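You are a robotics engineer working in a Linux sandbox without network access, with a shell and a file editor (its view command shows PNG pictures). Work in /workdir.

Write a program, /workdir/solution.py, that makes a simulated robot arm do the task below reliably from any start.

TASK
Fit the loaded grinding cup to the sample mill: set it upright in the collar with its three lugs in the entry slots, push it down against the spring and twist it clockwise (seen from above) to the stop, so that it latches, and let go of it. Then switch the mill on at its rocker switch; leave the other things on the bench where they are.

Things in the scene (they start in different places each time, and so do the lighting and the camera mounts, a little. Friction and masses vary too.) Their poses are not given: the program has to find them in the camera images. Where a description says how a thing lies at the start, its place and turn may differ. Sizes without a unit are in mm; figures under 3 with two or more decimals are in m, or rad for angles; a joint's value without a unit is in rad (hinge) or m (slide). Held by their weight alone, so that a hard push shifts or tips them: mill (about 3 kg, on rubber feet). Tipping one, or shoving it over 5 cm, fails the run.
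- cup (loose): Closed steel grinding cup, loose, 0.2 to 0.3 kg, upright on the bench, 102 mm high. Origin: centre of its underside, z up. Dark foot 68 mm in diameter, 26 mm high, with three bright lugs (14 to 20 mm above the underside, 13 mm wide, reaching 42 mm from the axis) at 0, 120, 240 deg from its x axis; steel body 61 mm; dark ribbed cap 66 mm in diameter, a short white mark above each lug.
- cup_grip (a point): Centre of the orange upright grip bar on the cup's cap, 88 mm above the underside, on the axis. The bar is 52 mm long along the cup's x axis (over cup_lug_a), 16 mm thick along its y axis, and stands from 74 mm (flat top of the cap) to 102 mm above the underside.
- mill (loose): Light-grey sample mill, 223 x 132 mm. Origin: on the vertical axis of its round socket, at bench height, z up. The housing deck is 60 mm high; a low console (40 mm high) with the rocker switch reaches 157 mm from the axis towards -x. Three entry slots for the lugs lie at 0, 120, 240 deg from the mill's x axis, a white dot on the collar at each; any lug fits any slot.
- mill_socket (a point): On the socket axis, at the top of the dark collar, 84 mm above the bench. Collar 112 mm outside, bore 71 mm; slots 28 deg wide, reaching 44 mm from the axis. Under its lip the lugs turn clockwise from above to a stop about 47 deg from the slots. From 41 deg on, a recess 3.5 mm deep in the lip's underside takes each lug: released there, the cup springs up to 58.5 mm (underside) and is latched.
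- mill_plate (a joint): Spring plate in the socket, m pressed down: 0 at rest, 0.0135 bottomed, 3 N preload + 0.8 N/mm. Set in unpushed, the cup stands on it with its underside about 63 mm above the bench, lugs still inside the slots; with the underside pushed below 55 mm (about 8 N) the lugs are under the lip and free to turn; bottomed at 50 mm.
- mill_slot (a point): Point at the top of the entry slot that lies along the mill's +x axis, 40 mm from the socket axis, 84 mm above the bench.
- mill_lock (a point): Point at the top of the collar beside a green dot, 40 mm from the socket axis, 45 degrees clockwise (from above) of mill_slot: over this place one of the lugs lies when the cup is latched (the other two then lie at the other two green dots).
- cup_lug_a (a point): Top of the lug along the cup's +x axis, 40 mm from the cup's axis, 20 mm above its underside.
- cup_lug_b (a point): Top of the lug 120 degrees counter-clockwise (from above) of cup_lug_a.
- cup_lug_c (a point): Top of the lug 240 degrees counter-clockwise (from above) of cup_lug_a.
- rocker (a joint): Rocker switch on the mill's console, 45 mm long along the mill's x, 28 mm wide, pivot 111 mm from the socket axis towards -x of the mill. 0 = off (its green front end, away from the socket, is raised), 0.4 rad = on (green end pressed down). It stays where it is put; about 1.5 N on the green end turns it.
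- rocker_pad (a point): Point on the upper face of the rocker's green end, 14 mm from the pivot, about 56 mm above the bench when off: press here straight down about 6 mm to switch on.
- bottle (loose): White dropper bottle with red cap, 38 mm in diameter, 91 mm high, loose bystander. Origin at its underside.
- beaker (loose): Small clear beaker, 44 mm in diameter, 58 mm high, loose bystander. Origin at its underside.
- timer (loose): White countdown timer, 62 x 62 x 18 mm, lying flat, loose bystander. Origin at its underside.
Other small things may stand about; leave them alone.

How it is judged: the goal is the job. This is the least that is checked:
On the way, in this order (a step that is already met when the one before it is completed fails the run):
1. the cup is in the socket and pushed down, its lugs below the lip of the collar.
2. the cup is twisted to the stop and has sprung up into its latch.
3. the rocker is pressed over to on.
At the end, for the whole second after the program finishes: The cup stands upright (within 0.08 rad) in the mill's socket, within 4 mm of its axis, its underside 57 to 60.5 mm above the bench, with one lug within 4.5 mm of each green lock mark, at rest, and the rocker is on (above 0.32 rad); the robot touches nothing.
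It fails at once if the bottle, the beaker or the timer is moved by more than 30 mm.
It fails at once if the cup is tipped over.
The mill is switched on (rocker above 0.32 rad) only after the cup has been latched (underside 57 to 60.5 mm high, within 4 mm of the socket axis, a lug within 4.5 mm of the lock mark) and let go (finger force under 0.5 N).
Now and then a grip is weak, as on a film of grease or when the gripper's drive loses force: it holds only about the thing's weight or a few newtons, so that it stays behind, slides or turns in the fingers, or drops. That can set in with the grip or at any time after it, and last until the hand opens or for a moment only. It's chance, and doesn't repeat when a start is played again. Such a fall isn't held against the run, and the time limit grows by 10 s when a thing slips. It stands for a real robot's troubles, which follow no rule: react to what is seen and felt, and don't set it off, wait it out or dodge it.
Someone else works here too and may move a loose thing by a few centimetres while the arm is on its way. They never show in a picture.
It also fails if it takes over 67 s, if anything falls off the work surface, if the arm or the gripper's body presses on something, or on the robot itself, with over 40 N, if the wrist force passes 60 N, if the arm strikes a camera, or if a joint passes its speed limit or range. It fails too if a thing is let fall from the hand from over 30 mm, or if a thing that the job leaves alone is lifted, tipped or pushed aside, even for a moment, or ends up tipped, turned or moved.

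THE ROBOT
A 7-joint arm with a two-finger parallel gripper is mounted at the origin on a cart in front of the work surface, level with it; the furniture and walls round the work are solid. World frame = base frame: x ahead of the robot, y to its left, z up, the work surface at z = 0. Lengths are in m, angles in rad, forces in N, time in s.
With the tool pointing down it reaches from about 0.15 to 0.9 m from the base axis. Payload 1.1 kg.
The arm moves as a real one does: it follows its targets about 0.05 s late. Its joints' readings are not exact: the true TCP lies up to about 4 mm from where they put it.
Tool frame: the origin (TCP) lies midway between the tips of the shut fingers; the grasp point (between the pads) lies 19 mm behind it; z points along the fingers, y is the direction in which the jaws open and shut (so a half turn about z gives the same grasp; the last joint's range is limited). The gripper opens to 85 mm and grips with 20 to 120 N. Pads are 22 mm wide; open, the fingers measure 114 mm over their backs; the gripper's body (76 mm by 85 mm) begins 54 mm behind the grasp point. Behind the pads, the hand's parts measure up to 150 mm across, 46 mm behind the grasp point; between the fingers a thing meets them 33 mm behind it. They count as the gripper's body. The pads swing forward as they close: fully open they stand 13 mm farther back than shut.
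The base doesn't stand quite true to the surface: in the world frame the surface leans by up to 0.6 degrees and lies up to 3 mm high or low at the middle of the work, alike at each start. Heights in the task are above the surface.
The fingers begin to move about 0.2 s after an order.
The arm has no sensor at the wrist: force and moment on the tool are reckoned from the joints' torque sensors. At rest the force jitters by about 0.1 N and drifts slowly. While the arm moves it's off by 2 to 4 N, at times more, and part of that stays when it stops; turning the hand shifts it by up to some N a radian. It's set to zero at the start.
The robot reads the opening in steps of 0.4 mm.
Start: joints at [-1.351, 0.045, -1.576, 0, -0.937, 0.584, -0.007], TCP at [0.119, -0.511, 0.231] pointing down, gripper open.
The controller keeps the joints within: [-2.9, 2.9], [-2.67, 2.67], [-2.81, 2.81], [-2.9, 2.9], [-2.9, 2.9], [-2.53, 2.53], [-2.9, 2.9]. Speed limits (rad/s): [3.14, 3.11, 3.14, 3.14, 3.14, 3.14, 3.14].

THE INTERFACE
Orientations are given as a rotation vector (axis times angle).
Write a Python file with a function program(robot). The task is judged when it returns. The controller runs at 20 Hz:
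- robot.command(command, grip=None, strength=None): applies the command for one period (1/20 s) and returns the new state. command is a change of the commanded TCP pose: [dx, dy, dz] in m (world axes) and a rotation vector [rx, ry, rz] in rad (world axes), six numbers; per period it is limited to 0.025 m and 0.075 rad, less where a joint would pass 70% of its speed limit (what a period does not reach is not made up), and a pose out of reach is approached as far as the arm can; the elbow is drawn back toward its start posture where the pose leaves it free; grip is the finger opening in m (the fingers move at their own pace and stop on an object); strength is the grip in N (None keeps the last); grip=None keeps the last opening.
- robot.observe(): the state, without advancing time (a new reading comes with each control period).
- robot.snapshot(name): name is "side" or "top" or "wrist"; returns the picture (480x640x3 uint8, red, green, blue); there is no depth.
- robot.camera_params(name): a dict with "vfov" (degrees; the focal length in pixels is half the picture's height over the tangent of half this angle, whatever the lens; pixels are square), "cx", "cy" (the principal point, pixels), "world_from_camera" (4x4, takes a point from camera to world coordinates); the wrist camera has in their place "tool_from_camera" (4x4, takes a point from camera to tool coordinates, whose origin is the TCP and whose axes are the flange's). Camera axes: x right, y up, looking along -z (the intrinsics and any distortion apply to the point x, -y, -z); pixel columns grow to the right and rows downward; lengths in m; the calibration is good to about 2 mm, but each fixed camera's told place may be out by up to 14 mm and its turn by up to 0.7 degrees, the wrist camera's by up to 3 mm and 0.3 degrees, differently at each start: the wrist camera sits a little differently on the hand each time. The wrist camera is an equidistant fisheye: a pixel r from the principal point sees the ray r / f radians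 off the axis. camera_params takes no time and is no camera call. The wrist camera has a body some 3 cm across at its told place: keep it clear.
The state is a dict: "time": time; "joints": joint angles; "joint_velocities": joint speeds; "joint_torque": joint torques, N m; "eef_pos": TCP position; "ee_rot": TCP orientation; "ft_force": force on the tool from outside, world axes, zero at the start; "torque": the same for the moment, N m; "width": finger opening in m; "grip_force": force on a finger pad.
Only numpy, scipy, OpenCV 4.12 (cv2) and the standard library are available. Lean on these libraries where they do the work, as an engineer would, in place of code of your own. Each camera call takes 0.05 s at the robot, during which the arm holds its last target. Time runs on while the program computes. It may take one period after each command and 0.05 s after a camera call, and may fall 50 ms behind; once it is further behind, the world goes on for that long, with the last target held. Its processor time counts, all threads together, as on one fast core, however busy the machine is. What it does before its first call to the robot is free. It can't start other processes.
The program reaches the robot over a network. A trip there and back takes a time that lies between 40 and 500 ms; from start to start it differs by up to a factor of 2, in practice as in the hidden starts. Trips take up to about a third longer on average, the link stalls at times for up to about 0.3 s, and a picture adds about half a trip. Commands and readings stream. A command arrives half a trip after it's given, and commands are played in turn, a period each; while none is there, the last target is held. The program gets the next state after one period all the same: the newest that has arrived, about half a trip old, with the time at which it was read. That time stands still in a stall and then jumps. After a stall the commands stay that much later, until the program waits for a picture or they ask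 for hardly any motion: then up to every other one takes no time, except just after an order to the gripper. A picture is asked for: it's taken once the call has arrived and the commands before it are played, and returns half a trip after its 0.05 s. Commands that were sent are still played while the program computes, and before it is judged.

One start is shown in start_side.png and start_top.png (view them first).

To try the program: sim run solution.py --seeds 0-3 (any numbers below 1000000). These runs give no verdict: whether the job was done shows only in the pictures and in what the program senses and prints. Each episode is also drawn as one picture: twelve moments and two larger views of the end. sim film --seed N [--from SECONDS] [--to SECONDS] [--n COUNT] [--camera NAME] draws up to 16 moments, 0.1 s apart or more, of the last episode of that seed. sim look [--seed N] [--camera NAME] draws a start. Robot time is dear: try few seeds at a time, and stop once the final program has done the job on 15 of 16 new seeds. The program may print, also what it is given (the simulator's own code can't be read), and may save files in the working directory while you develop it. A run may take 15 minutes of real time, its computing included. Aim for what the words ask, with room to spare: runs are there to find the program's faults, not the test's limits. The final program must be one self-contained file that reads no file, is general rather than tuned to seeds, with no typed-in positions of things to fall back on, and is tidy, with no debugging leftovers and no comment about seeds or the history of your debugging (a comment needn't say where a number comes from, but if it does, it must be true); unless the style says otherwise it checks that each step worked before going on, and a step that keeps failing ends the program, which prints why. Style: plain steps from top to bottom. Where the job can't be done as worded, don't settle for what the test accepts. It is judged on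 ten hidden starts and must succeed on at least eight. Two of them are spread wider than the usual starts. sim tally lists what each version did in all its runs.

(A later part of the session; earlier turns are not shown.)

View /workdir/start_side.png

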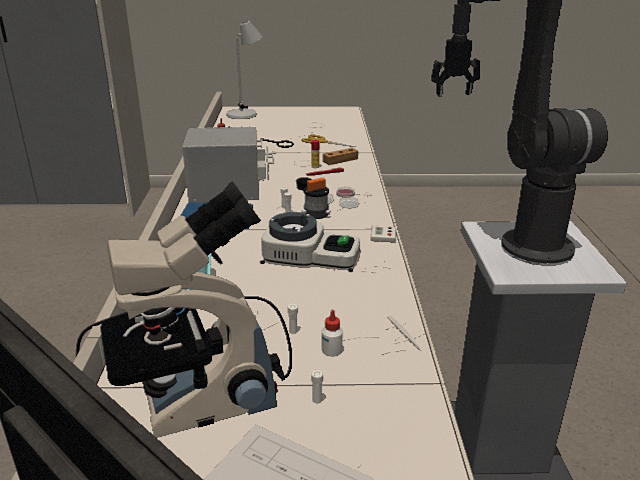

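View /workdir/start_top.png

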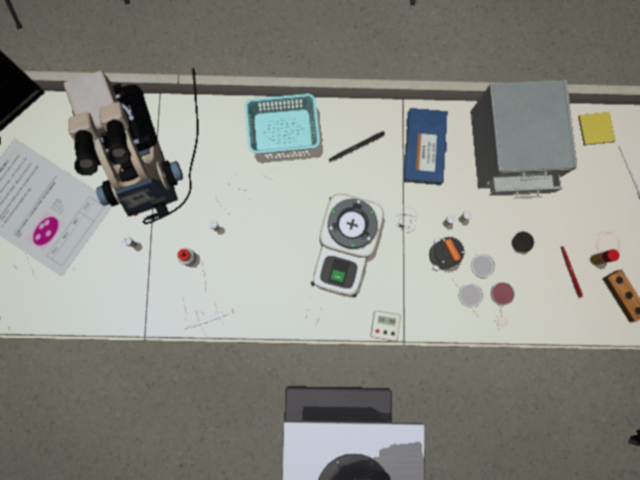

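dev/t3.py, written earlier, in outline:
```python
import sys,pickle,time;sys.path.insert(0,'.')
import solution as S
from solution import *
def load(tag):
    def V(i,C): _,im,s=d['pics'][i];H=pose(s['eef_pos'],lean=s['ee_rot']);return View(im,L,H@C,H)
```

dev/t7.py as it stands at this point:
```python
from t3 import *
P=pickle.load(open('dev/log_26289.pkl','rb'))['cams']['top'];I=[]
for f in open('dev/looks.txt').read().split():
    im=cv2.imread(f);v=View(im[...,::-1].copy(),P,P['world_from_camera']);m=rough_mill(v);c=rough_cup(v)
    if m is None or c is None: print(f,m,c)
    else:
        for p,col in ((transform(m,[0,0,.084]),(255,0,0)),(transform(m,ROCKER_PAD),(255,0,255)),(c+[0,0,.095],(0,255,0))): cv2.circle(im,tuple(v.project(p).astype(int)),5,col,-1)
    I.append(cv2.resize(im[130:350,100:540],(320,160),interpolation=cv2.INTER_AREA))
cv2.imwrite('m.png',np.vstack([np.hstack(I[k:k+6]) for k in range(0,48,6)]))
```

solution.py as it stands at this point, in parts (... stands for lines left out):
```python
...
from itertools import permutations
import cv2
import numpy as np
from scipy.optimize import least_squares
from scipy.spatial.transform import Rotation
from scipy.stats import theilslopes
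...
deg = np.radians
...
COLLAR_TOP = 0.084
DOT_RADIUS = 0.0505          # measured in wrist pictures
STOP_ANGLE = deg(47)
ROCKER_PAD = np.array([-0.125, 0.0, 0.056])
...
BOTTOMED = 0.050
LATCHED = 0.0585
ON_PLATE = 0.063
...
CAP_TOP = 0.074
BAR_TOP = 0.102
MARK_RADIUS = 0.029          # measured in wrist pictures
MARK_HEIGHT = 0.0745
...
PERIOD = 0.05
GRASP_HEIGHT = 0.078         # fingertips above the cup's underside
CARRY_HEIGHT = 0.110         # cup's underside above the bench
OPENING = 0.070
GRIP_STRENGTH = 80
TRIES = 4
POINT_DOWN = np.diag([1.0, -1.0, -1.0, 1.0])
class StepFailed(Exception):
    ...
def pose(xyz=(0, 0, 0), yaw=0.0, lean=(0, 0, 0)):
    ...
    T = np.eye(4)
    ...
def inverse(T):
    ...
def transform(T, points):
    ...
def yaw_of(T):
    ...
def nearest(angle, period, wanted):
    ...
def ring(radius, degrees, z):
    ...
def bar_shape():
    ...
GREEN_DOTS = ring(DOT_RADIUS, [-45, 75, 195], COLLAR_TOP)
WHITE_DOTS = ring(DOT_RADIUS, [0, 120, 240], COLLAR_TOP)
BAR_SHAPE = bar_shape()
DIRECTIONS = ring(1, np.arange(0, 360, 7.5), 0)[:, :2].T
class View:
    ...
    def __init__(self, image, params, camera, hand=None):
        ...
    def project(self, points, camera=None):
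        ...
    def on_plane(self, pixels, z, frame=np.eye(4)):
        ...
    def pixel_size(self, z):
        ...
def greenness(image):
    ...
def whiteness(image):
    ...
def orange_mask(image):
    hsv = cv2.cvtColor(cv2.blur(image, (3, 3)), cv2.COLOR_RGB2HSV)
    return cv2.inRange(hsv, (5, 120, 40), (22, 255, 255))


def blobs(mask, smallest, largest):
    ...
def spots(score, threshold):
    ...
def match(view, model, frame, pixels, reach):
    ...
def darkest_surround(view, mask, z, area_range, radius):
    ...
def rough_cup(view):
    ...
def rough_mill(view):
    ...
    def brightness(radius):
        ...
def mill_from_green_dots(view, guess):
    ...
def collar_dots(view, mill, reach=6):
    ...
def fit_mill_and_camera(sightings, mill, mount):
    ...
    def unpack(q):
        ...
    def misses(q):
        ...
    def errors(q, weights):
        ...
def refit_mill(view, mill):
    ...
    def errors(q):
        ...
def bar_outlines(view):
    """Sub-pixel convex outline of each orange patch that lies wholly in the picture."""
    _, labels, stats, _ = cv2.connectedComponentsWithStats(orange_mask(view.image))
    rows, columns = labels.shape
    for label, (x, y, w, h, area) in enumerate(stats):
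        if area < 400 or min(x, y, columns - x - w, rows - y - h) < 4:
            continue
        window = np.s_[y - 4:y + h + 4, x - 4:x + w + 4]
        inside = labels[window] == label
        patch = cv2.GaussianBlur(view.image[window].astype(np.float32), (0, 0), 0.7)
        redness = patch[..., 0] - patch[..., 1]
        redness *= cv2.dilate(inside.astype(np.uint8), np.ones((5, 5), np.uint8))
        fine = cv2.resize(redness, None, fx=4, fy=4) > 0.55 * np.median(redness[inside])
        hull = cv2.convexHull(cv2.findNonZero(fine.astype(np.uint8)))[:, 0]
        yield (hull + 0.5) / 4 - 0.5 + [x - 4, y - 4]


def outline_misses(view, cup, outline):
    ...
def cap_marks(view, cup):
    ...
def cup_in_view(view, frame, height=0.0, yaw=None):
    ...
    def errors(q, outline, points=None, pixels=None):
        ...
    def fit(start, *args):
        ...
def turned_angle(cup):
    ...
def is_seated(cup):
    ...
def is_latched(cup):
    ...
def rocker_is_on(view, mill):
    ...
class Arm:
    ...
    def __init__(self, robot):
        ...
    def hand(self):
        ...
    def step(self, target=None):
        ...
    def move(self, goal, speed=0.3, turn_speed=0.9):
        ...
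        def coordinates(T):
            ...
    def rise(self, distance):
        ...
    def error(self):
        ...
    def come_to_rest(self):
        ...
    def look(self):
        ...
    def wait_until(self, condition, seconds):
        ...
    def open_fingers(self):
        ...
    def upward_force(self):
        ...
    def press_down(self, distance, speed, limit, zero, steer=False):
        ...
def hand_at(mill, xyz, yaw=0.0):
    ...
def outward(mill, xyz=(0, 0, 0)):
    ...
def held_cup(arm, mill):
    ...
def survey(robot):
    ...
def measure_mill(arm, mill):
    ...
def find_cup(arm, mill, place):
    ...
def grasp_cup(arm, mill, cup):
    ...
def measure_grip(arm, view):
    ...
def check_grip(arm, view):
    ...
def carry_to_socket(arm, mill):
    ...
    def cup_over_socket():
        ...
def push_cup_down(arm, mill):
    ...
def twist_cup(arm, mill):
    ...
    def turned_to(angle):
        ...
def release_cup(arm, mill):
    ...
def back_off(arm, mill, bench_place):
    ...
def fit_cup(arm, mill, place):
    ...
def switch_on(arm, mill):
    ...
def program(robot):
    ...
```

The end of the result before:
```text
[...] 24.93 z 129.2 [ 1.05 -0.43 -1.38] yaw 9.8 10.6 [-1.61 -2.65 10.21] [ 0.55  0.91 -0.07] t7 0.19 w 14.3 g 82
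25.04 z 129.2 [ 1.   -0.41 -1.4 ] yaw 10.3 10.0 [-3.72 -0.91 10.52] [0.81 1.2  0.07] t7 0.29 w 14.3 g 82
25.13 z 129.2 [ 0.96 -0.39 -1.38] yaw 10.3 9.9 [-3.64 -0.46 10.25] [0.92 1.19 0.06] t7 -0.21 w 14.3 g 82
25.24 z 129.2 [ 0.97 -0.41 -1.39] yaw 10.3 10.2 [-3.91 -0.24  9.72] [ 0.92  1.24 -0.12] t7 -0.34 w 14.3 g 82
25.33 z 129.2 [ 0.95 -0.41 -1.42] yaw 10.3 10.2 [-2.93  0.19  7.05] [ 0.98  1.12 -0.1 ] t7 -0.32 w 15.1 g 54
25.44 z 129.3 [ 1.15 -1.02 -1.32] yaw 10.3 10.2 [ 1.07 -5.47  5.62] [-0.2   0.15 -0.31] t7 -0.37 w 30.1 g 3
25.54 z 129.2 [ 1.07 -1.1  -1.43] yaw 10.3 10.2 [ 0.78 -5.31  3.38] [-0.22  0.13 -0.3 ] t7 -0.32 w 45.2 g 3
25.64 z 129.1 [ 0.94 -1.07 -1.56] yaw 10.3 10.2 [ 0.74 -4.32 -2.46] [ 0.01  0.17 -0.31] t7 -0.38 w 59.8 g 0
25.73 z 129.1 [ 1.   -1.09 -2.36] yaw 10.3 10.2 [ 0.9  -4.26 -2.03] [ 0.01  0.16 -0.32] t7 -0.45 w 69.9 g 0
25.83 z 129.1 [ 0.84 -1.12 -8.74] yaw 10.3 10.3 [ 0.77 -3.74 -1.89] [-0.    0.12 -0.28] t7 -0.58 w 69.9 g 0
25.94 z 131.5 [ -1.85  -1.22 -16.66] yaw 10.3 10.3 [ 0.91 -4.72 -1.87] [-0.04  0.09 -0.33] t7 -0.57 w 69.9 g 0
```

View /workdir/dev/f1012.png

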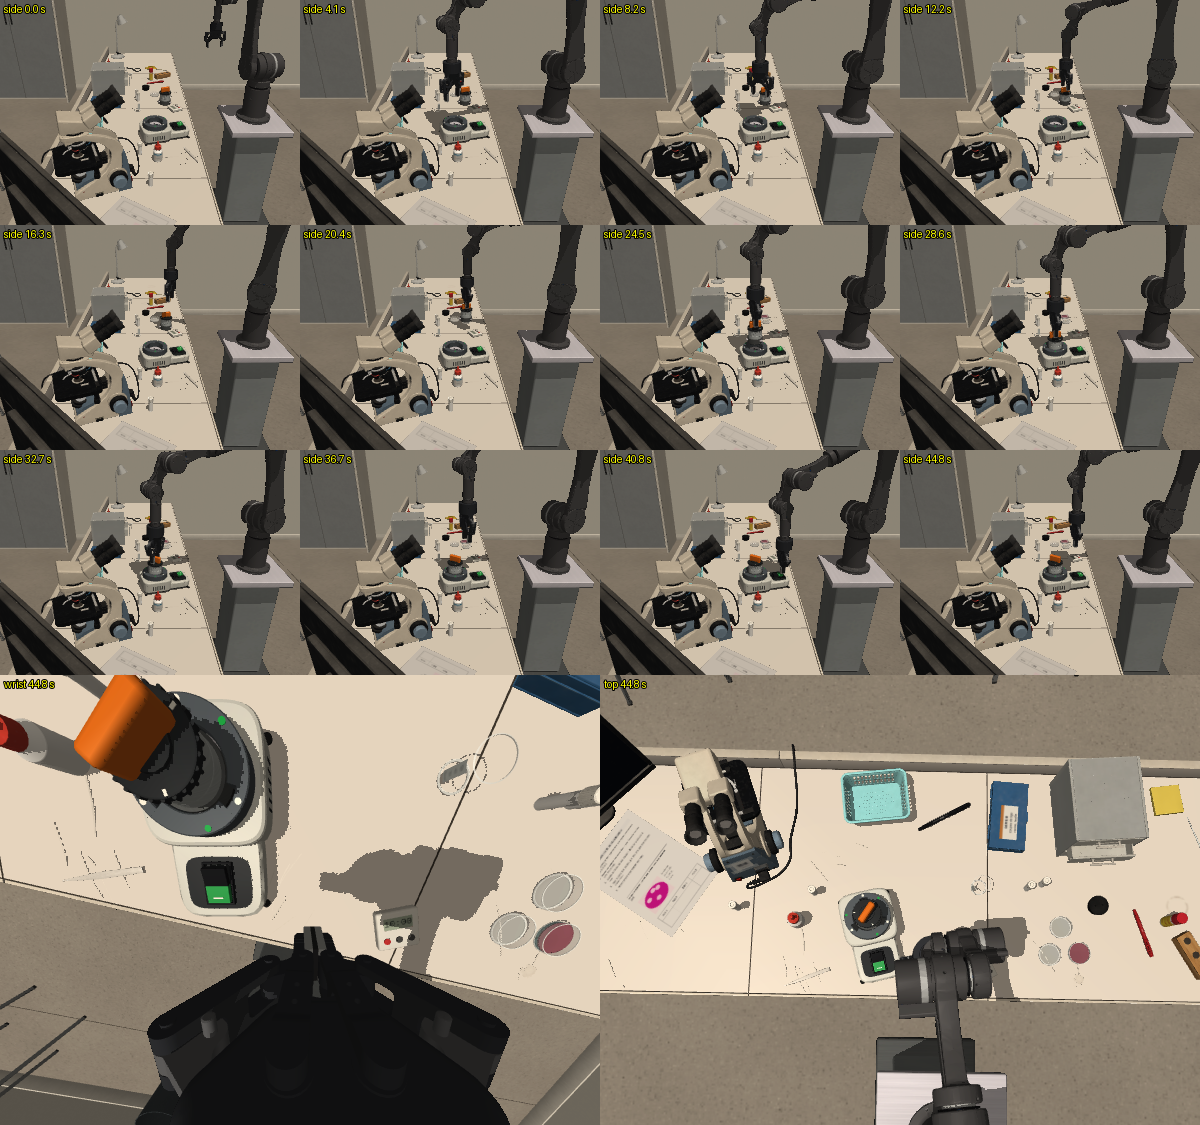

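```bash
cd /workdir; cat > dev/t8.py <<'E'
from t3 import *
import glob
I=[]
for tag in sys.argv[1:] or [f[8:-4] for f in sorted(glob.glob('dev/log_*.pkl'))]:
    m,Vs=load(tag);d=pickle.load(open(f'dev/log_{tag}.pkl','rb'))
    for i,v in enumerate(Vs):
        if i<6: continue
        H=inverse(m)@v.hand
        if np.hypot(*H[:2,3])>.04: continue
        m2=refit_mill(v,m);D=inverse(m)@m2;p,u=collar_dots(v,m2,10)
        e=np.linalg.norm(v.project(transform(m2,p))-u,axis=1)
        o='   %d z%.0f w%.0f refit %s %.2f res %s'%(i,H[2,3]*1e3,d['pics'][i][2]['width']*1e3,D[:2,3]*1e3,np.degrees(yaw_of(D)),e)
        if d['pics'][i][2]['width']>.03:
          for mm in (m,m2):
            c=cup_in_view(v,mm,LATCHED);o+=' | '+('None' if c is None else '%s %.1f'%(c[:3,3]*1e3,np.degrees(turned_angle(c))))
          im=(255*(v.image[...,::-1]/255)**.7).astype('u1').copy()
          for q in u: cv2.circle(im,tuple(q.round().astype(int)),1,(0,0,255),-1)
          I.append(cv2.resize(im[130:370,220:460],None,fx=2,fy=2))
        print(o)
if sys.argv[1:]: cv2.imwrite('m.png',np.hstack(I))
E
python3 dev/t8.py; python3 dev/t8.py 32924 70041 6376 >/dev/null
```

View /workdir/m.png

```text
12425 0.05s [656.25  61.05   2.5 ] [ -7.81   4.88 999.96] cam [1.69 0.67 0.15] [-1.65 -1.25 -0.38]
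   8 z189 w14 refit [-0.27 -0.33] 0.06 res [0.03 0.09 0.07]
   9 z167 w70 refit [-0.06  0.18] 0.21 res [0.44 0.26 0.91 0.14] | [ 1.35  1.01 58.97] 46.6 | [ 1.41  0.83 58.97] 46.8
18398 0.05s [645.13 134.48   1.12] [-11.35   6.96 999.91] cam [-0.47  1.4   0.41] [-0.91 -1.87  0.39]
   8 z190 w14 refit [ 0.04 -0.15] -0.00 res [0.08 0.05 0.04]
   9 z167 w70 refit [-0.13  0.13] 0.04 res [0.15 0.13 0.2  0.04] | [ 0.84  0.85 59.03] 47.1 | [ 0.97  0.72 59.03] 47.1
19263 0.06s [545.04 194.63  -0.62] [ -8.17   5.39 999.95] cam [-1.67  2.08  0.69] [-2.35 -1.09 -2.41]
   8 z190 w14 refit [ 0.02 -0.14] -0.02 res [0.05 0.04 0.08]
   9 z168 w70 refit [-0.07  0.14] 0.02 res [0.07 0.04 0.07 0.06] | [-0.1   0.02 55.64] 17.8 | [-0.02 -0.12 55.64] 17.9
   10 z222 w70 refit [-0.11 -0.14] -0.05 res [0.03 0.04 0.26 0.12 0.1  0.08] | [-0.66 -0.47 54.99] 17.9 | [-0.55 -0.33 54.99] 17.8
   11 z166 w70 refit [ 0.14 -0.01] 0.01 res [0.11 0.05 0.11 0.08] | [-0.06  0.27 55.84] 17.9 | [-0.2   0.28 55.84] 17.9
   12 z134 w70 refit [0.04 0.11] 0.00 res [0.15 0.04 0.15 0.17] | [-0.14  0.55 55.86] 18.0 | [-0.18  0.43 55.86] 18.0
   13 z168 w70 refit [-0.05  0.17] 0.00 res [0.21 0.05 0.15 0.15] | [ 0.87  0.79 59.34] 47.4 | [ 0.93  0.62 59.34] 47.4
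19294 0.05s [537.73 139.44  -0.5 ] [-12.29   3.07 999.92] cam [-0.37  0.97  0.31] [-0.95 -0.97 -0.17]
   8 z189 w14 refit [0.14 0.74] -0.80 res [0.47 1.48 0.33 2.22]
   9 z166 w70 refit [0.18 0.11] -0.00 res [0.11 0.11 1.9  0.26 0.08] | [ 0.61 -0.42 58.94] 47.0 | [ 0.43 -0.53 58.94] 47.0
26097 0.05s [508.1  205.5   -0.95] [-10.62   4.1  999.94] cam [0.78 1.98 0.54] [-1.68 -1.89 -1.49]
   8 z189 w14 refit [-0.23  0.23] -0.08 res [0.28 0.25 0.23 9.19]
   9 z169 w14 refit [0.12 0.37] -0.42 res [0.28 0.82 0.13 0.85]
   10 z166 w70 refit [ 0.16 -0.02] 0.16 res [0.14 0.43 1.45 0.14 0.26] | [ 0.94 -0.2  58.75] 47.5 | [ 0.78 -0.18 58.75] 47.7
26289 0.04s [616.17  63.18   0.95] [ -7.28  -0.52 999.97] cam [-2.2   2.12  0.7 ] [-2.16 -3.18 -0.16]
   9 z194 w14 refit [ 0.43 -0.39] 0.06 res [2.42 0.27 0.15 0.22]
   10 z174 w14 refit [-0.35 -0.51] 0.02 res [0.09 0.04 0.07]
   11 z137 w65 refit [0.18 0.1 ] -0.00 res [0.23 0.55 0.11 1.16] | [ 1.37  1.25 59.68] 47.5 | [ 1.19  1.15 59.68] 47.5
   12 z190 w65 refit [-0.34 -0.11] 0.07 res [0.06 0.22 0.2  0.12 2.08] | [ 0.7   0.83 59.12] 47.4 | [ 1.04  0.95 59.12] 47.5
31422 0.04s [625.38  98.67  -0.97] [ -8.82   4.81 999.95] cam [-1.64 -0.69 -0.27] [-4.37  0.02 -0.35]
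   8 z189 w15 refit [-0.11 -0.17] 0.01 res [0.05 0.03 0.03]
   9 z166 w70 refit [-0.16  0.15] 0.04 res [0.03 0.06 0.07 0.05] | [ 0.17  0.4  58.41] 47.6 | [ 0.33  0.24 58.41] 47.7
32924 0.03s [570.08 136.32  -1.04] [-12.04   2.   999.93] cam [-0.13  1.37  0.4 ] [-2.63  1.54 -0.33]
   8 z189 w15 refit [-0.13  0.13] -0.11 res [0.28 0.24 0.24 9.22]
   9 z166 w70 refit [0.13 0.25] -0.02 res [0.1  0.12 0.11 0.06] | [-0.94 -0.7  58.58] 44.7 | [-1.08 -0.95 58.58] 44.7
34737 0.05s [646.37 104.26   2.08] [ -9.64   4.48 999.94] cam [-1.18 -0.26 -0.06] [-1.07 -2.79 -1.42]
46577 0.04s [647.96 143.75   1.97] [ -9.74   5.94 999.93] cam [0.21 2.42 0.63] [-1.58  2.67  1.77]
   8 z195 w14 refit [-0.08  0.02] 0.05 res [0.   0.03 0.03]
   9 z196 w14 refit [-0.42  0.17] 0.11 res [0.04 0.09 0.12]
   15 z189 w14 refit [-0.28  0.22] 0.07 res [0.08 0.11 0.19]
   16 z166 w70 refit [-0.23  0.09] 0.21 res [0.08 0.66 1.4  0.16] | [ 0.49  0.31 57.44] 46.7 | [ 0.72  0.21 57.44] 46.9
55515 0.04s [602.66 198.03  -0.66] [-10.99   2.47 999.94] cam [-1.44  2.7   0.8 ] [-0.97  0.12  0.21]
   8 z189 w15 refit [0.81 0.07] 0.77 res [1.56 0.23 1.48 0.5 ]
   9 z170 w15 refit [ 0.45 -0.02] 0.42 res [1.02 0.06 0.79 0.34]
   10 z167 w70 refit [-0.09  0.09] -0.03 res [0.09 0.07 0.09 0.07] | [ 0.79  0.3  59.35] 47.3 | [ 0.87  0.21 59.35] 47.3
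57870 0.05s [623.33 180.49   0.98] [ -7.12   0.46 999.97] cam [-2.43  0.51  0.21] [-2.27 -1.69 -0.41]
   9 z187 w15 refit [-0.04 -0.04] -0.03 res [0.12 0.03 0.13]
   10 z163 w70 refit [-0.02 -0.01] 0.23 res [0.24 0.46 2.63 0.15 0.52] | [ 0.09  0.2  58.44] 47.4 | [ 0.11  0.21 58.44] 47.6
63005 0.05s [575.7  190.73  -2.16] [ -9.55   3.74 999.95] cam [1.04 2.16 0.61] [-0.43 -0.96  0.05]
   8 z188 w15 refit [-0.13  0.25] -0.10 res [0.33 0.2  0.21 9.54]
   9 z166 w70 refit [ 0.17 -0.05] 0.19 res [0.15 0.42 1.41 0.08 0.41] | [ 0.37 -0.41 58.6 ] 47.3 | [ 0.2  -0.36 58.6 ] 47.5
6376 0.03s [570.08   7.42   0.4 ] [-12.33   6.31 999.9 ] cam [0.77 1.12 0.26] [-1.85 -0.11  0.45]
   8 z189 w14 refit [ 0.5  -0.15] 0.69 res [1.51 0.19 1.23 0.45]
   9 z167 w70 refit [-0.1   0.08] 0.00 res [0.03 0.06 0.05 0.12] | [ 0.78 -0.15 58.97] 47.1 | [ 0.88 -0.22 58.97] 47.1
65028 0.04s [599.11  66.05  -2.55] [-11.47   3.66 999.93] cam [-0.76  0.4   0.07] [-1.99 -0.07  0.12]
   8 z189 w15 refit [-0.17  0.28] -0.08 res [0.27 0.17 0.34 9.3 ]
   9 z169 w15 refit [0.26 0.53] -0.51 res [0.22 1.01 0.15 0.87]
   10 z166 w70 refit [0.11 0.1 ] 0.07 res [0.1  0.18 1.82 0.17 0.13] | [ 0.41 -0.49 59.04] 47.2 | [ 0.3  -0.59 59.04] 47.3
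68954 0.05s [572.85 173.72   0.75] [-11.71   3.85 999.92] cam [-2.4   0.83  0.27] [-3.26  0.76 -0.57]
   8 z189 w14 refit [-0.14 -0.35] -0.04 res [0.05 0.02 0.04]
   9 z162 w70 refit [-0.01  0.15] 0.03 res [0.01 0.04 0.03 0.02] | [ 0.59 -0.   58.58] 47.4 | [ 0.6  -0.15 58.58] 47.4
70041 0.04s [524.16 191.43  -0.76] [ -8.38  -0.03 999.96] cam [1.11 1.66 0.48] [-0.76 -2.16 -0.41]
   8 z187 w15 refit [0.   0.44] -0.49 res [0.45 0.81 0.18 2.33]
   9 z165 w70 refit [0.05 0.15] 0.19 res [0.14 0.35 2.17 0.16] | None | None
   10 z221 w70 refit [-0.21 -0.16] 0.08 res [0.14 0.04 1.37 0.12 0.21 1.21] | [-1.08 -0.35 59.73] 45.7 | [-0.87 -0.19 59.73] 45.8
73243 0.05s [559.06  95.7    1.36] [-10.05   5.24 999.94] cam [-2.3   0.58  0.12] [-0.4  -2.71 -0.28]
   8 z189 w14 refit [-0.07  0.68] -0.28 res [0.72 1.05 0.57 1.52]
   9 z166 w70 refit [0.08 0.22] -0.03 res [0.27 0.09 1.56 0.16 0.46] | [ 1.25  0.17 58.92] 47.0 | [ 1.17 -0.05 58.92] 47.0
99179 0.04s [553.13  46.33  -1.64] [-10.01   4.97 999.94] cam [-1.53  3.34  0.85] [-3.07  2.63  3.28]
   12 z188 w15 refit [-0.07  0.3 ] -0.48 res [0.39 0.8  0.15 1.33]
   13 z165 w70 refit [0.12 0.08] 0.19 res [0.1  0.31 2.   0.06 0.44] | [ 0.79 -0.47 58.97] 47.4 | [ 0.67 -0.55 58.97] 47.5
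99318 0.05s [540.84  99.86   0.23] [ -8.81   2.87 999.96] cam [-0.95  0.87  0.2 ] [-2.31 -0.82  0.1 ]
   8 z191 w14 refit [0.05 0.53] -0.47 res [0.29 0.86 2.  ]
   9 z171 w14 refit [0.1  0.22] -0.15 res [0.04 0.28 0.27]
   10 z168 w70 refit [-0.06 -0.15] 0.13 res [0.3  0.45 1.21 2.2  0.54] | [ 0.66 -0.17 58.72] 47.7 | [ 0.72 -0.02 58.72] 47.8
```

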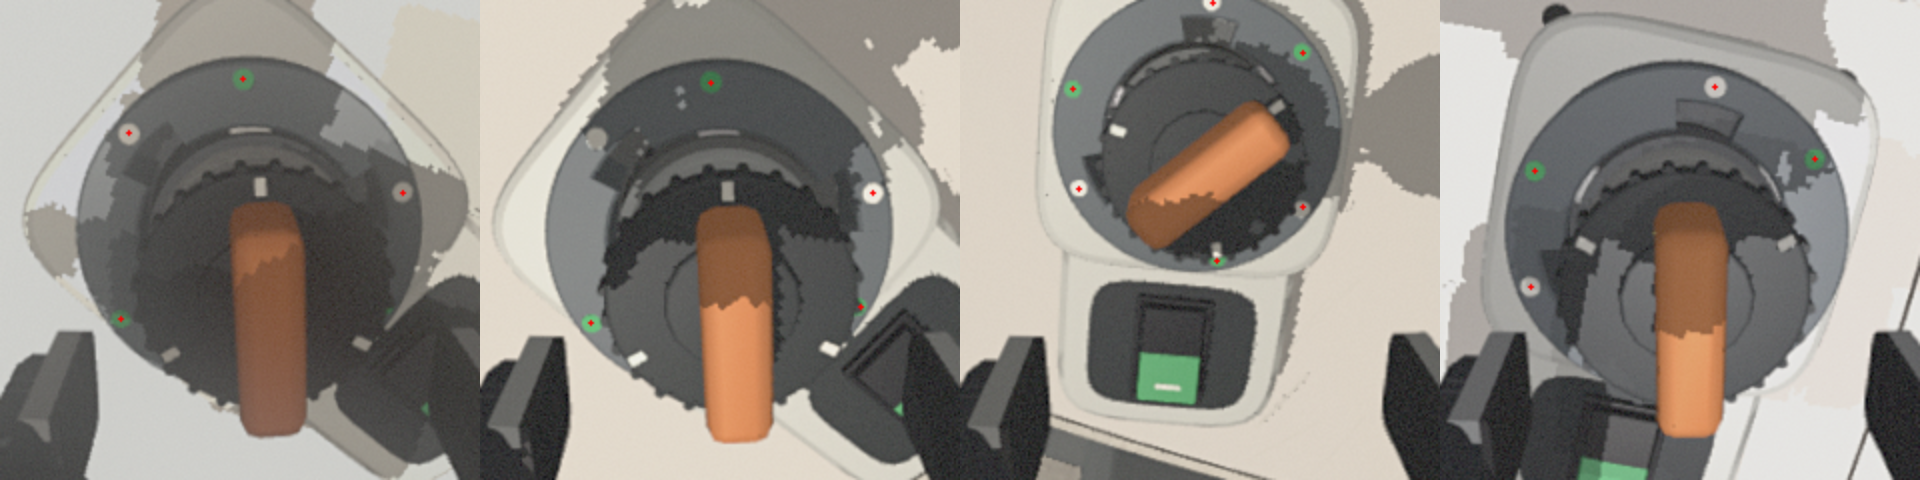

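```bash
cd /workdir; cat > dev/t9.py <<'E'
from t3 import *
import glob,io,contextlib
n=0;miss=[];res=[];sat=[];out={}
for f in sorted(glob.glob('dev/log_*.pkl')):
    tag=f[8:-4]
    if tag=='34737': continue
    with contextlib.redirect_stdout(io.StringIO()): m,Vs=load(tag)
    d=pickle.load(open(f,'rb'))
    for i,v in enumerate(Vs):
        if i<4 or d['pics'][i][2]['width']<.008: continue
        n+=1;c=cup_in_view(v,m)
        if c is None: miss.append((tag,i));continue
        q=[np.abs(outline_misses(v,m@c,o)).mean() for o in bar_outlines(v)];res.append(min(q));out[tag,i]=c[:3,3]
        uv=v.project(transform(m@c,[[x,0,.102] for x in np.linspace(-.02,.02,15)])).round().astype(int)
        h=cv2.cvtColor(cv2.blur(v.image,(3,3)),cv2.COLOR_RGB2HSV)[uv[:,1],uv[:,0]];sat.append((h[:,1].min(),h[:,0].min(),h[:,0].max(),h[:,2].min()))
sat=np.array(sat);print(n,miss,np.percentile(res,[50,90,100]),np.sort(sat[:,0])[:12],sat.min(0),sat.max(0))
z=np.array([p[2] for p in out.values() if p[2]<.01]);print('bench z',z.mean()*1e3,z.std()*1e3)
z=np.array([p[2] for p in out.values() if .057<p[2]<.062]);print('latch z',z.mean()*1e3,z.std()*1e3)
E
python3 dev/t9.py; cp solution.py dev/v14.py; python3 - <<'E'
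s=open('solution.py').read()
a='''        redness *= cv2.dilate(inside.astype(np.uint8), np.ones((5, 5), np.uint8))
        fine = cv2.resize(redness, None, fx=4, fy=4) > 0.55 * np.median(redness[inside])
'''
b='''        # The edge is judged against the orange close by, as the bar is often partly in shadow.
        close_by = cv2.dilate(redness * inside, np.ones((7, 7), np.uint8))
        redness *= cv2.dilate(inside.astype(np.uint8), np.ones((5, 5), np.uint8))
        fine = cv2.resize(redness / np.maximum(close_by, 20), None, fx=4, fy=4) > 0.55
'''
assert a in s
open('solution.py','w').write(s.replace(a,b))
E
python3 dev/t9.py
```

```text
138 [('12425', 7), ('19263', 8), ('26289', 8), ('46577', 7), ('57870', 4), ('6376', 7), ('68954', 7), ('70041', 9)] [0.63 0.99 1.82] [118 123 130 130 132 135 137 138 138 139 139 139] [118   8  10  77] [181  13  16 195]
bench z -0.6786870058267761 1.823418695908995
latch z 58.879616891107936 0.4854624867634662
138 [('12425', 7), ('19263', 8), ('26289', 9), ('46577', 7), ('57870', 8), ('63005', 8), ('68954', 7)] [0.44 0.85 1.57] [115 123 130 130 132 135 135 137 138 138 139 139] [115   8  10  77] [180  13  16 194]
bench z -0.38319183627073045 1.197286397071844
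latch z 58.83795455038973 0.5104624832271293
```

```bash
cd /workdir; sed -i 's/(5, 120, 40)/(5, 95, 40)/' solution.py; python3 - <<'E'
s=open('dev/t9.py').read()
s=s.replace("        n+=1;c=cup_in_view(v,m)\n","""        n+=1
        if d['pics'][i][2]['width']<.02:
            F=v.hand@POINT_DOWN;cs=[cup_in_view(v,F,-.078,y) for y in (0,np.pi)]
            c=None if cs[0] is None else inverse(m)@F@max(cs,key=lambda c:len(cap_marks(v,F@c)[0]))
            if c is not None: held.append((inverse(F)@m@c)[:3,3]*1e3)
        else: c=cup_in_view(v,m)
        if c is not None:
            o=min(bar_outlines(v),key=lambda o:np.abs(outline_misses(v,m@c,o)).mean())
            r=least_squares(lambda q:outline_misses(v,m@c@pose(q[:3],q[3]),o),np.zeros(4),x_scale=.001,loss='soft_l1');bar.append(np.abs(r.fun).mean())
""").replace("n=0;","held=[];bar=[];n=0;")+"print('bar-only residual',np.percentile(bar,[50,90,100]));print(np.array(held).T.round(1))\n"
open('dev/t9.py','w').write(s)
E
python3 dev/t9.py; cat > dev/t10.py <<'E'
from t3 import *
import v14
P=pickle.load(open('dev/log_26289.pkl','rb'))['cams']['top'];e=[]
for f in open('dev/looks.txt').read().split():
    v=View(cv2.imread(f)[...,::-1].copy(),P,P['world_from_camera']);e.append(np.linalg.norm(rough_cup(v)-v14.rough_cup(v)))
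print('top cup change mm',max(e)*1e3)
E
python3 dev/t10.py
```

```text
138 [] [0.44 0.86 1.08] [118 123 130 130 132 135 135 137 138 138 139 139] [118   8  10  77] [181  13  16 194]
bench z -0.35681357424207566 1.2264777987536482
latch z 58.95725076639095 0.3241837774963796
bar-only residual [0.27 0.67 0.77]
[[   0.1    0.1    0.7    0.6    0.8    0.6    0.9    0.6    0.1    0.2    0.1    0.6    0.9    1.     1.    -0.3   -0.3    0.5    0.5    0.2    0.7
     0.4    0.6    0.5    0.6    0.4    0.4    1.5    1.6    0.2    0.2   -0.1   -0.2    0.2    0.5    0.5    0.    -0.     0.7    0.3    0.6    0.7
    -8.5    1.1    1.2   -0.5   -0.7   -0.6]
 [   0.1    0.2    0.5    0.6    0.3    0.2    0.4    0.3    0.3    0.3    0.3    0.1    0.2    0.2    0.2    0.2    0.3    0.2    0.2   -0.1   -0.
    -0.    -0.1    0.2    0.4    0.3    0.3    0.2    0.2    0.     0.     0.4    0.4   -0.2   -0.2   -0.2    0.4    0.4    0.5    0.1    0.2    0.3
    -1.7    0.5    0.4   -0.3    0.     0.1]
 [ -78.2  -78.2  -78.8  -78.9  -78.5  -79.   -77.8  -78.3  -78.1  -77.8  -78.2  -80.   -84.6  -84.1  -84.4  -78.   -78.1  -78.   -78.1  -84.   -82.8
   -83.3  -78.2  -78.   -78.4  -78.6  -78.6  -76.4  -76.1  -77.7  -77.6  -78.8  -78.9  -78.9  -78.6  -78.5  -78.2  -78.4  -77.   -78.3  -78.2  -77.7
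  -190.3  -77.   -77.1  -80.   -80.6  -80.3]]
top cup change mm 0.6603845880486863
```

```bash
cd /workdir; for r in 2000-2003 2004-2007 2008-2011 2012-2015; do sim run solution.py --seeds $r; done > dev/final.txt; grep -v drawn dev/final.txt; sim tally | tail -3
python3 -c "
import cv2,numpy as np
F=[l.split()[-1] for l in open('dev/final.txt') if 'drawn' in l]
I=[cv2.resize(cv2.imread(f)[675:1035,60:420],(450,450)) for f in F]
cv2.imwrite('m.png',np.vstack([np.hstack(I[k:k+4]) for k in range(0,16,4)]))"
```

View /workdir/m.png

```text
seed 2000: ran (34.25 s, 0.34 s of it while the program computed)
  peaks (forces smoothed over 0.04 s; joint_speed as a share of its limit): {'wrist_N': 22.09, 'joint_speed': 0.42}; upsets: ['cup was moved 18 mm at 1.4 s']
  printed:
    Cup latched: turned 46.2 deg, underside at 59.5 mm.
    Done: the cup is latched and the mill is on.
seed 2001: ran (33.79 s, 0.39 s of it while the program computed)
  peaks (forces smoothed over 0.04 s; joint_speed as a share of its limit): {'wrist_N': 20.11, 'joint_speed': 0.48}
  printed:
    Cup latched: turned 47.7 deg, underside at 59.0 mm.
    Done: the cup is latched and the mill is on.
seed 2002: ran (36.06 s, 0.38 s of it while the program computed)
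  peaks (forces smoothed over 0.04 s; joint_speed as a share of its limit): {'wrist_N': 30.31, 'joint_speed': 0.44}
  printed:
    Cup latched: turned 47.3 deg, underside at 58.9 mm.
    Done: the cup is latched and the mill is on.
seed 2003: ran (34.75 s, 0.3 s of it while the program computed)
  peaks (forces smoothed over 0.04 s; joint_speed as a share of its limit): {'wrist_N': 27.44, 'joint_speed': 0.42}
  printed:
    Cup latched: turned 47.4 deg, underside at 58.6 mm.
    Done: the cup is latched and the mill is on.
4 run
seed 2004: ran (32.82 s, 0.69 s of it while the program computed)
  peaks (forces smoothed over 0.04 s; joint_speed as a share of its limit): {'wrist_N': 22.73, 'joint_speed': 0.46}; upsets: ['cup was moved 35 mm at 2.8 s']
  printed:
    Cup latched: turned 46.9 deg, underside at 58.5 mm.
    Done: the cup is latched and the mill is on.
seed 2005: ran (34.39 s, 1.0 s of it while the program computed)
  peaks (forces smoothed over 0.04 s; joint_speed as a share of its limit): {'wrist_N': 20.26, 'joint_speed': 0.44}; upsets: ['cup was moved 27 mm at 8.0 s']
  printed:
    Cup latched: turned 47.5 deg, underside at 59.1 mm.
    Done: the cup is latched and the mill is on.
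seed 2006: ran (35.74 s, 1.06 s of it while the program computed)
  peaks (forces smoothed over 0.04 s; joint_speed as a share of its limit): {'wrist_N': 20.07, 'joint_speed': 0.42}; upsets: ['cup was moved 24 mm at 2.4 s']
  printed:
    Cup latched: turned 47.0 deg, underside at 59.1 mm.
    Done: the cup is latched and the mill is on.
seed 2007: ran (35.03 s, 0.58 s of it while the program computed)
  peaks (forces smoothed over 0.04 s; joint_speed as a share of its limit): {'wrist_N': 24.22, 'joint_speed': 0.43}; upsets: ['cup was moved 34 mm at 1.9 s']
  printed:
    Cup latched: turned 47.4 deg, underside at 59.2 mm.
    Done: the cup is latched and the mill is on.
4 run
seed 2008: ran (35.38 s, 0.45 s of it while the program computed)
  peaks (forces smoothed over 0.04 s; joint_speed as a share of its limit): {'wrist_N': 31.81, 'joint_speed': 0.42}
  printed:
    Cup latched: turned 45.1 deg, underside at 58.7 mm.
    Done: the cup is latched and the mill is on.
seed 2009: ran (35.82 s, 0.53 s of it while the program computed)
  peaks (forces smoothed over 0.04 s; joint_speed as a share of its limit): {'wrist_N': 32.57, 'joint_speed': 0.51}; upsets: ['cup was moved 31 mm at 2.8 s']
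  printed:
    Cup latched: turned 47.0 deg, underside at 58.7 mm.
    Done: the cup is latched and the mill is on.
seed 2010: ran (34.73 s, 0.5 s of it while the program computed)
  peaks (forces smoothed over 0.04 s; joint_speed as a share of its limit): {'wrist_N': 27.12, 'joint_speed': 0.43}
  printed:
    Cup latched: turned 47.6 deg, underside at 59.3 mm.
    Done: the cup is latched and the mill is on.
seed 2011: ran (34.75 s, 0.38 s of it while the program computed)
  peaks (forces smoothed over 0.04 s; joint_speed as a share of its limit): {'wrist_N': 27.76, 'joint_speed': 0.42}; upsets: ['cup was moved 30 mm at 8.1 s']
  printed:
    Cup latched: turned 47.3 deg, underside at 59.5 mm.
    Done: the cup is latched and the mill is on.
4 run
seed 2012: ran (35.56 s, 0.27 s of it while the program computed)
  peaks (forces smoothed over 0.04 s; joint_speed as a share of its limit): {'wrist_N': 20.96, 'joint_speed': 0.42}
  printed:
    Cup latched: turned 47.1 deg, underside at 58.8 mm.
    Done: the cup is latched and the mill is on.
seed 2013: ran (35.79 s, 0.52 s of it while the program computed)
  peaks (forces smoothed over 0.04 s; joint_speed as a share of its limit): {'wrist_N': 22.55, 'joint_speed': 0.44}; upsets: ['cup was moved 24 mm at 7.7 s']
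  printed:
    Cup latched: turned 47.2 deg, underside at 59.0 mm.
    Done: the cup is latched and the mill is on.
seed 2014: ran (36.91 s, 0.35 s of it while the program computed)
  peaks (forces smoothed over 0.04 s; joint_speed as a share of its limit): {'wrist_N': 26.23, 'joint_speed': 0.42}; upsets: ['cup was moved 28 mm at 1.8 s']
  printed:
    Cup latched: turned 46.3 deg, underside at 58.8 mm.
    Done: the cup is latched and the mill is on.
seed 2015: ran (35.62 s, 0.28 s of it while the program computed)
  peaks (forces smoothed over 0.04 s; joint_speed as a share of its limit): {'wrist_N': 19.99, 'joint_speed': 0.42}; upsets: ['cup was moved 31 mm at 7.7 s']
  printed:
    Cup latched: turned 47.7 deg, underside at 58.7 mm.
    Done: the cup is latched and the mill is on.
4 run
version 14, solution.py: 16 runs, on seeds 1000-1015; peak wrist force 34 N, highest fall 0 mm, largest shift of a thing to be left alone 0 mm
version 15, dev/w.py: 3 runs, on seeds 1011-1013; peak wrist force 33 N, highest fall 0 mm, largest shift of a thing to be left alone 0 mm
version 16, solution.py as it stands: 16 runs, on seeds 2000-2015; peak wrist force 33 N, highest fall 0 mm, largest shift of a thing to be left alone 0 mm
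```

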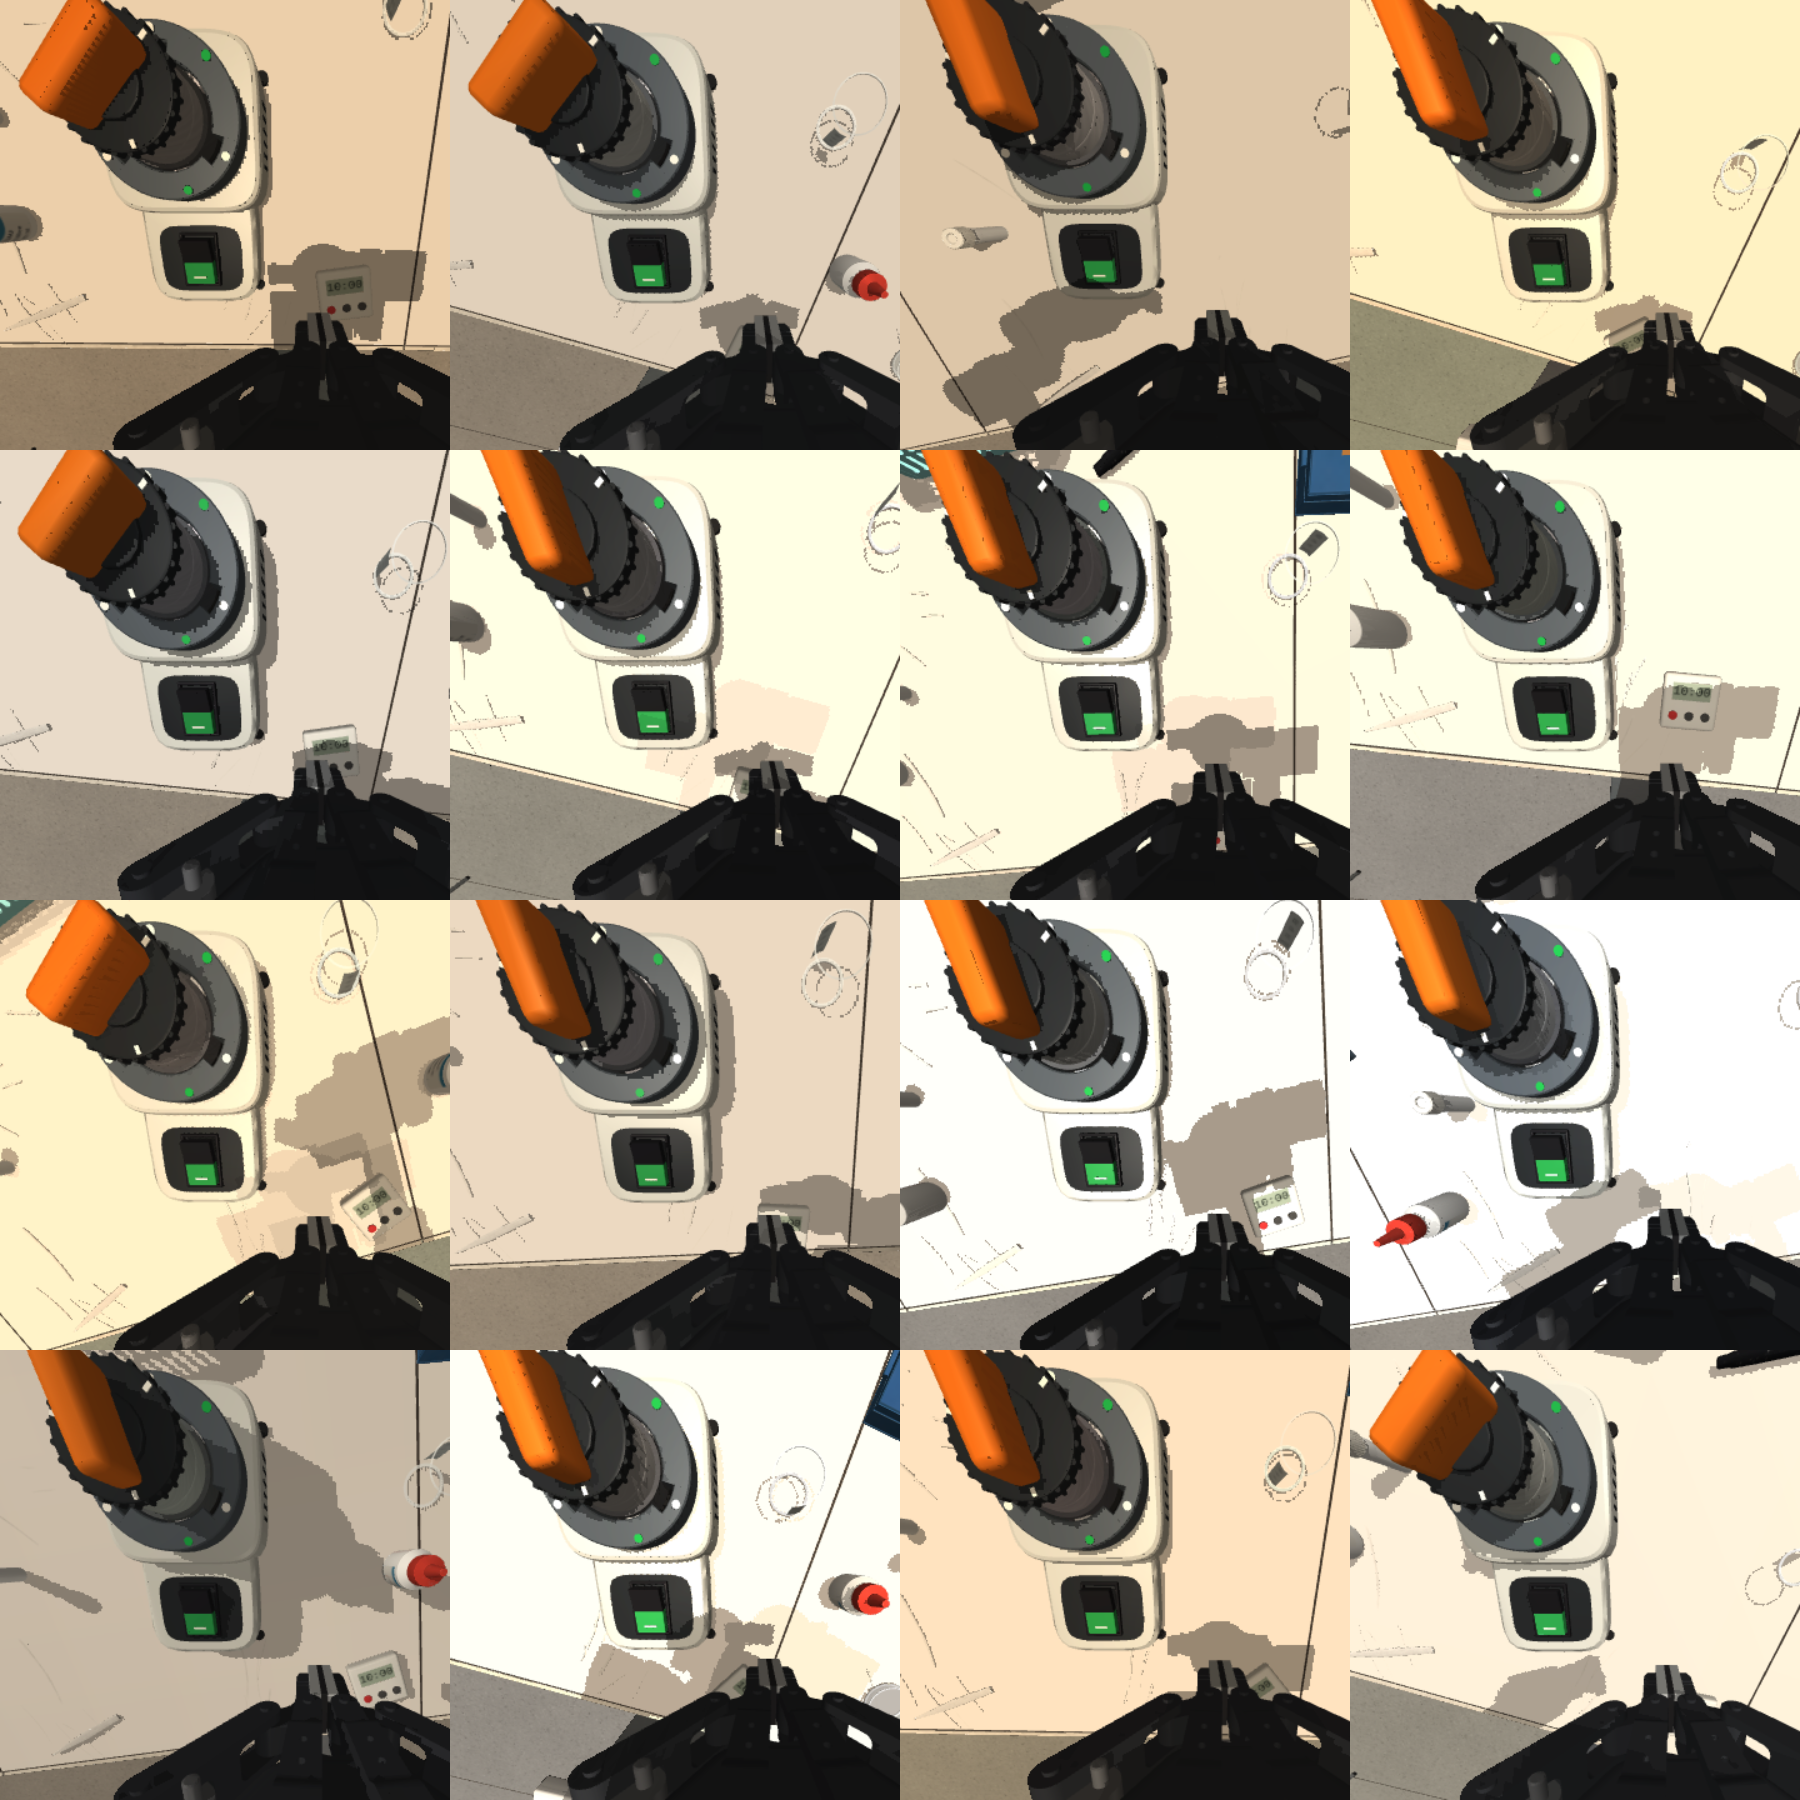

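```bash
cd /workdir; grep -niE 'dbg|seed|open\(|pickle' solution.py; awk 'length>100' solution.py; wc -l solution.py; grep -c "cup was moved" dev/final.txt
```

```text
765 solution.py
10
```

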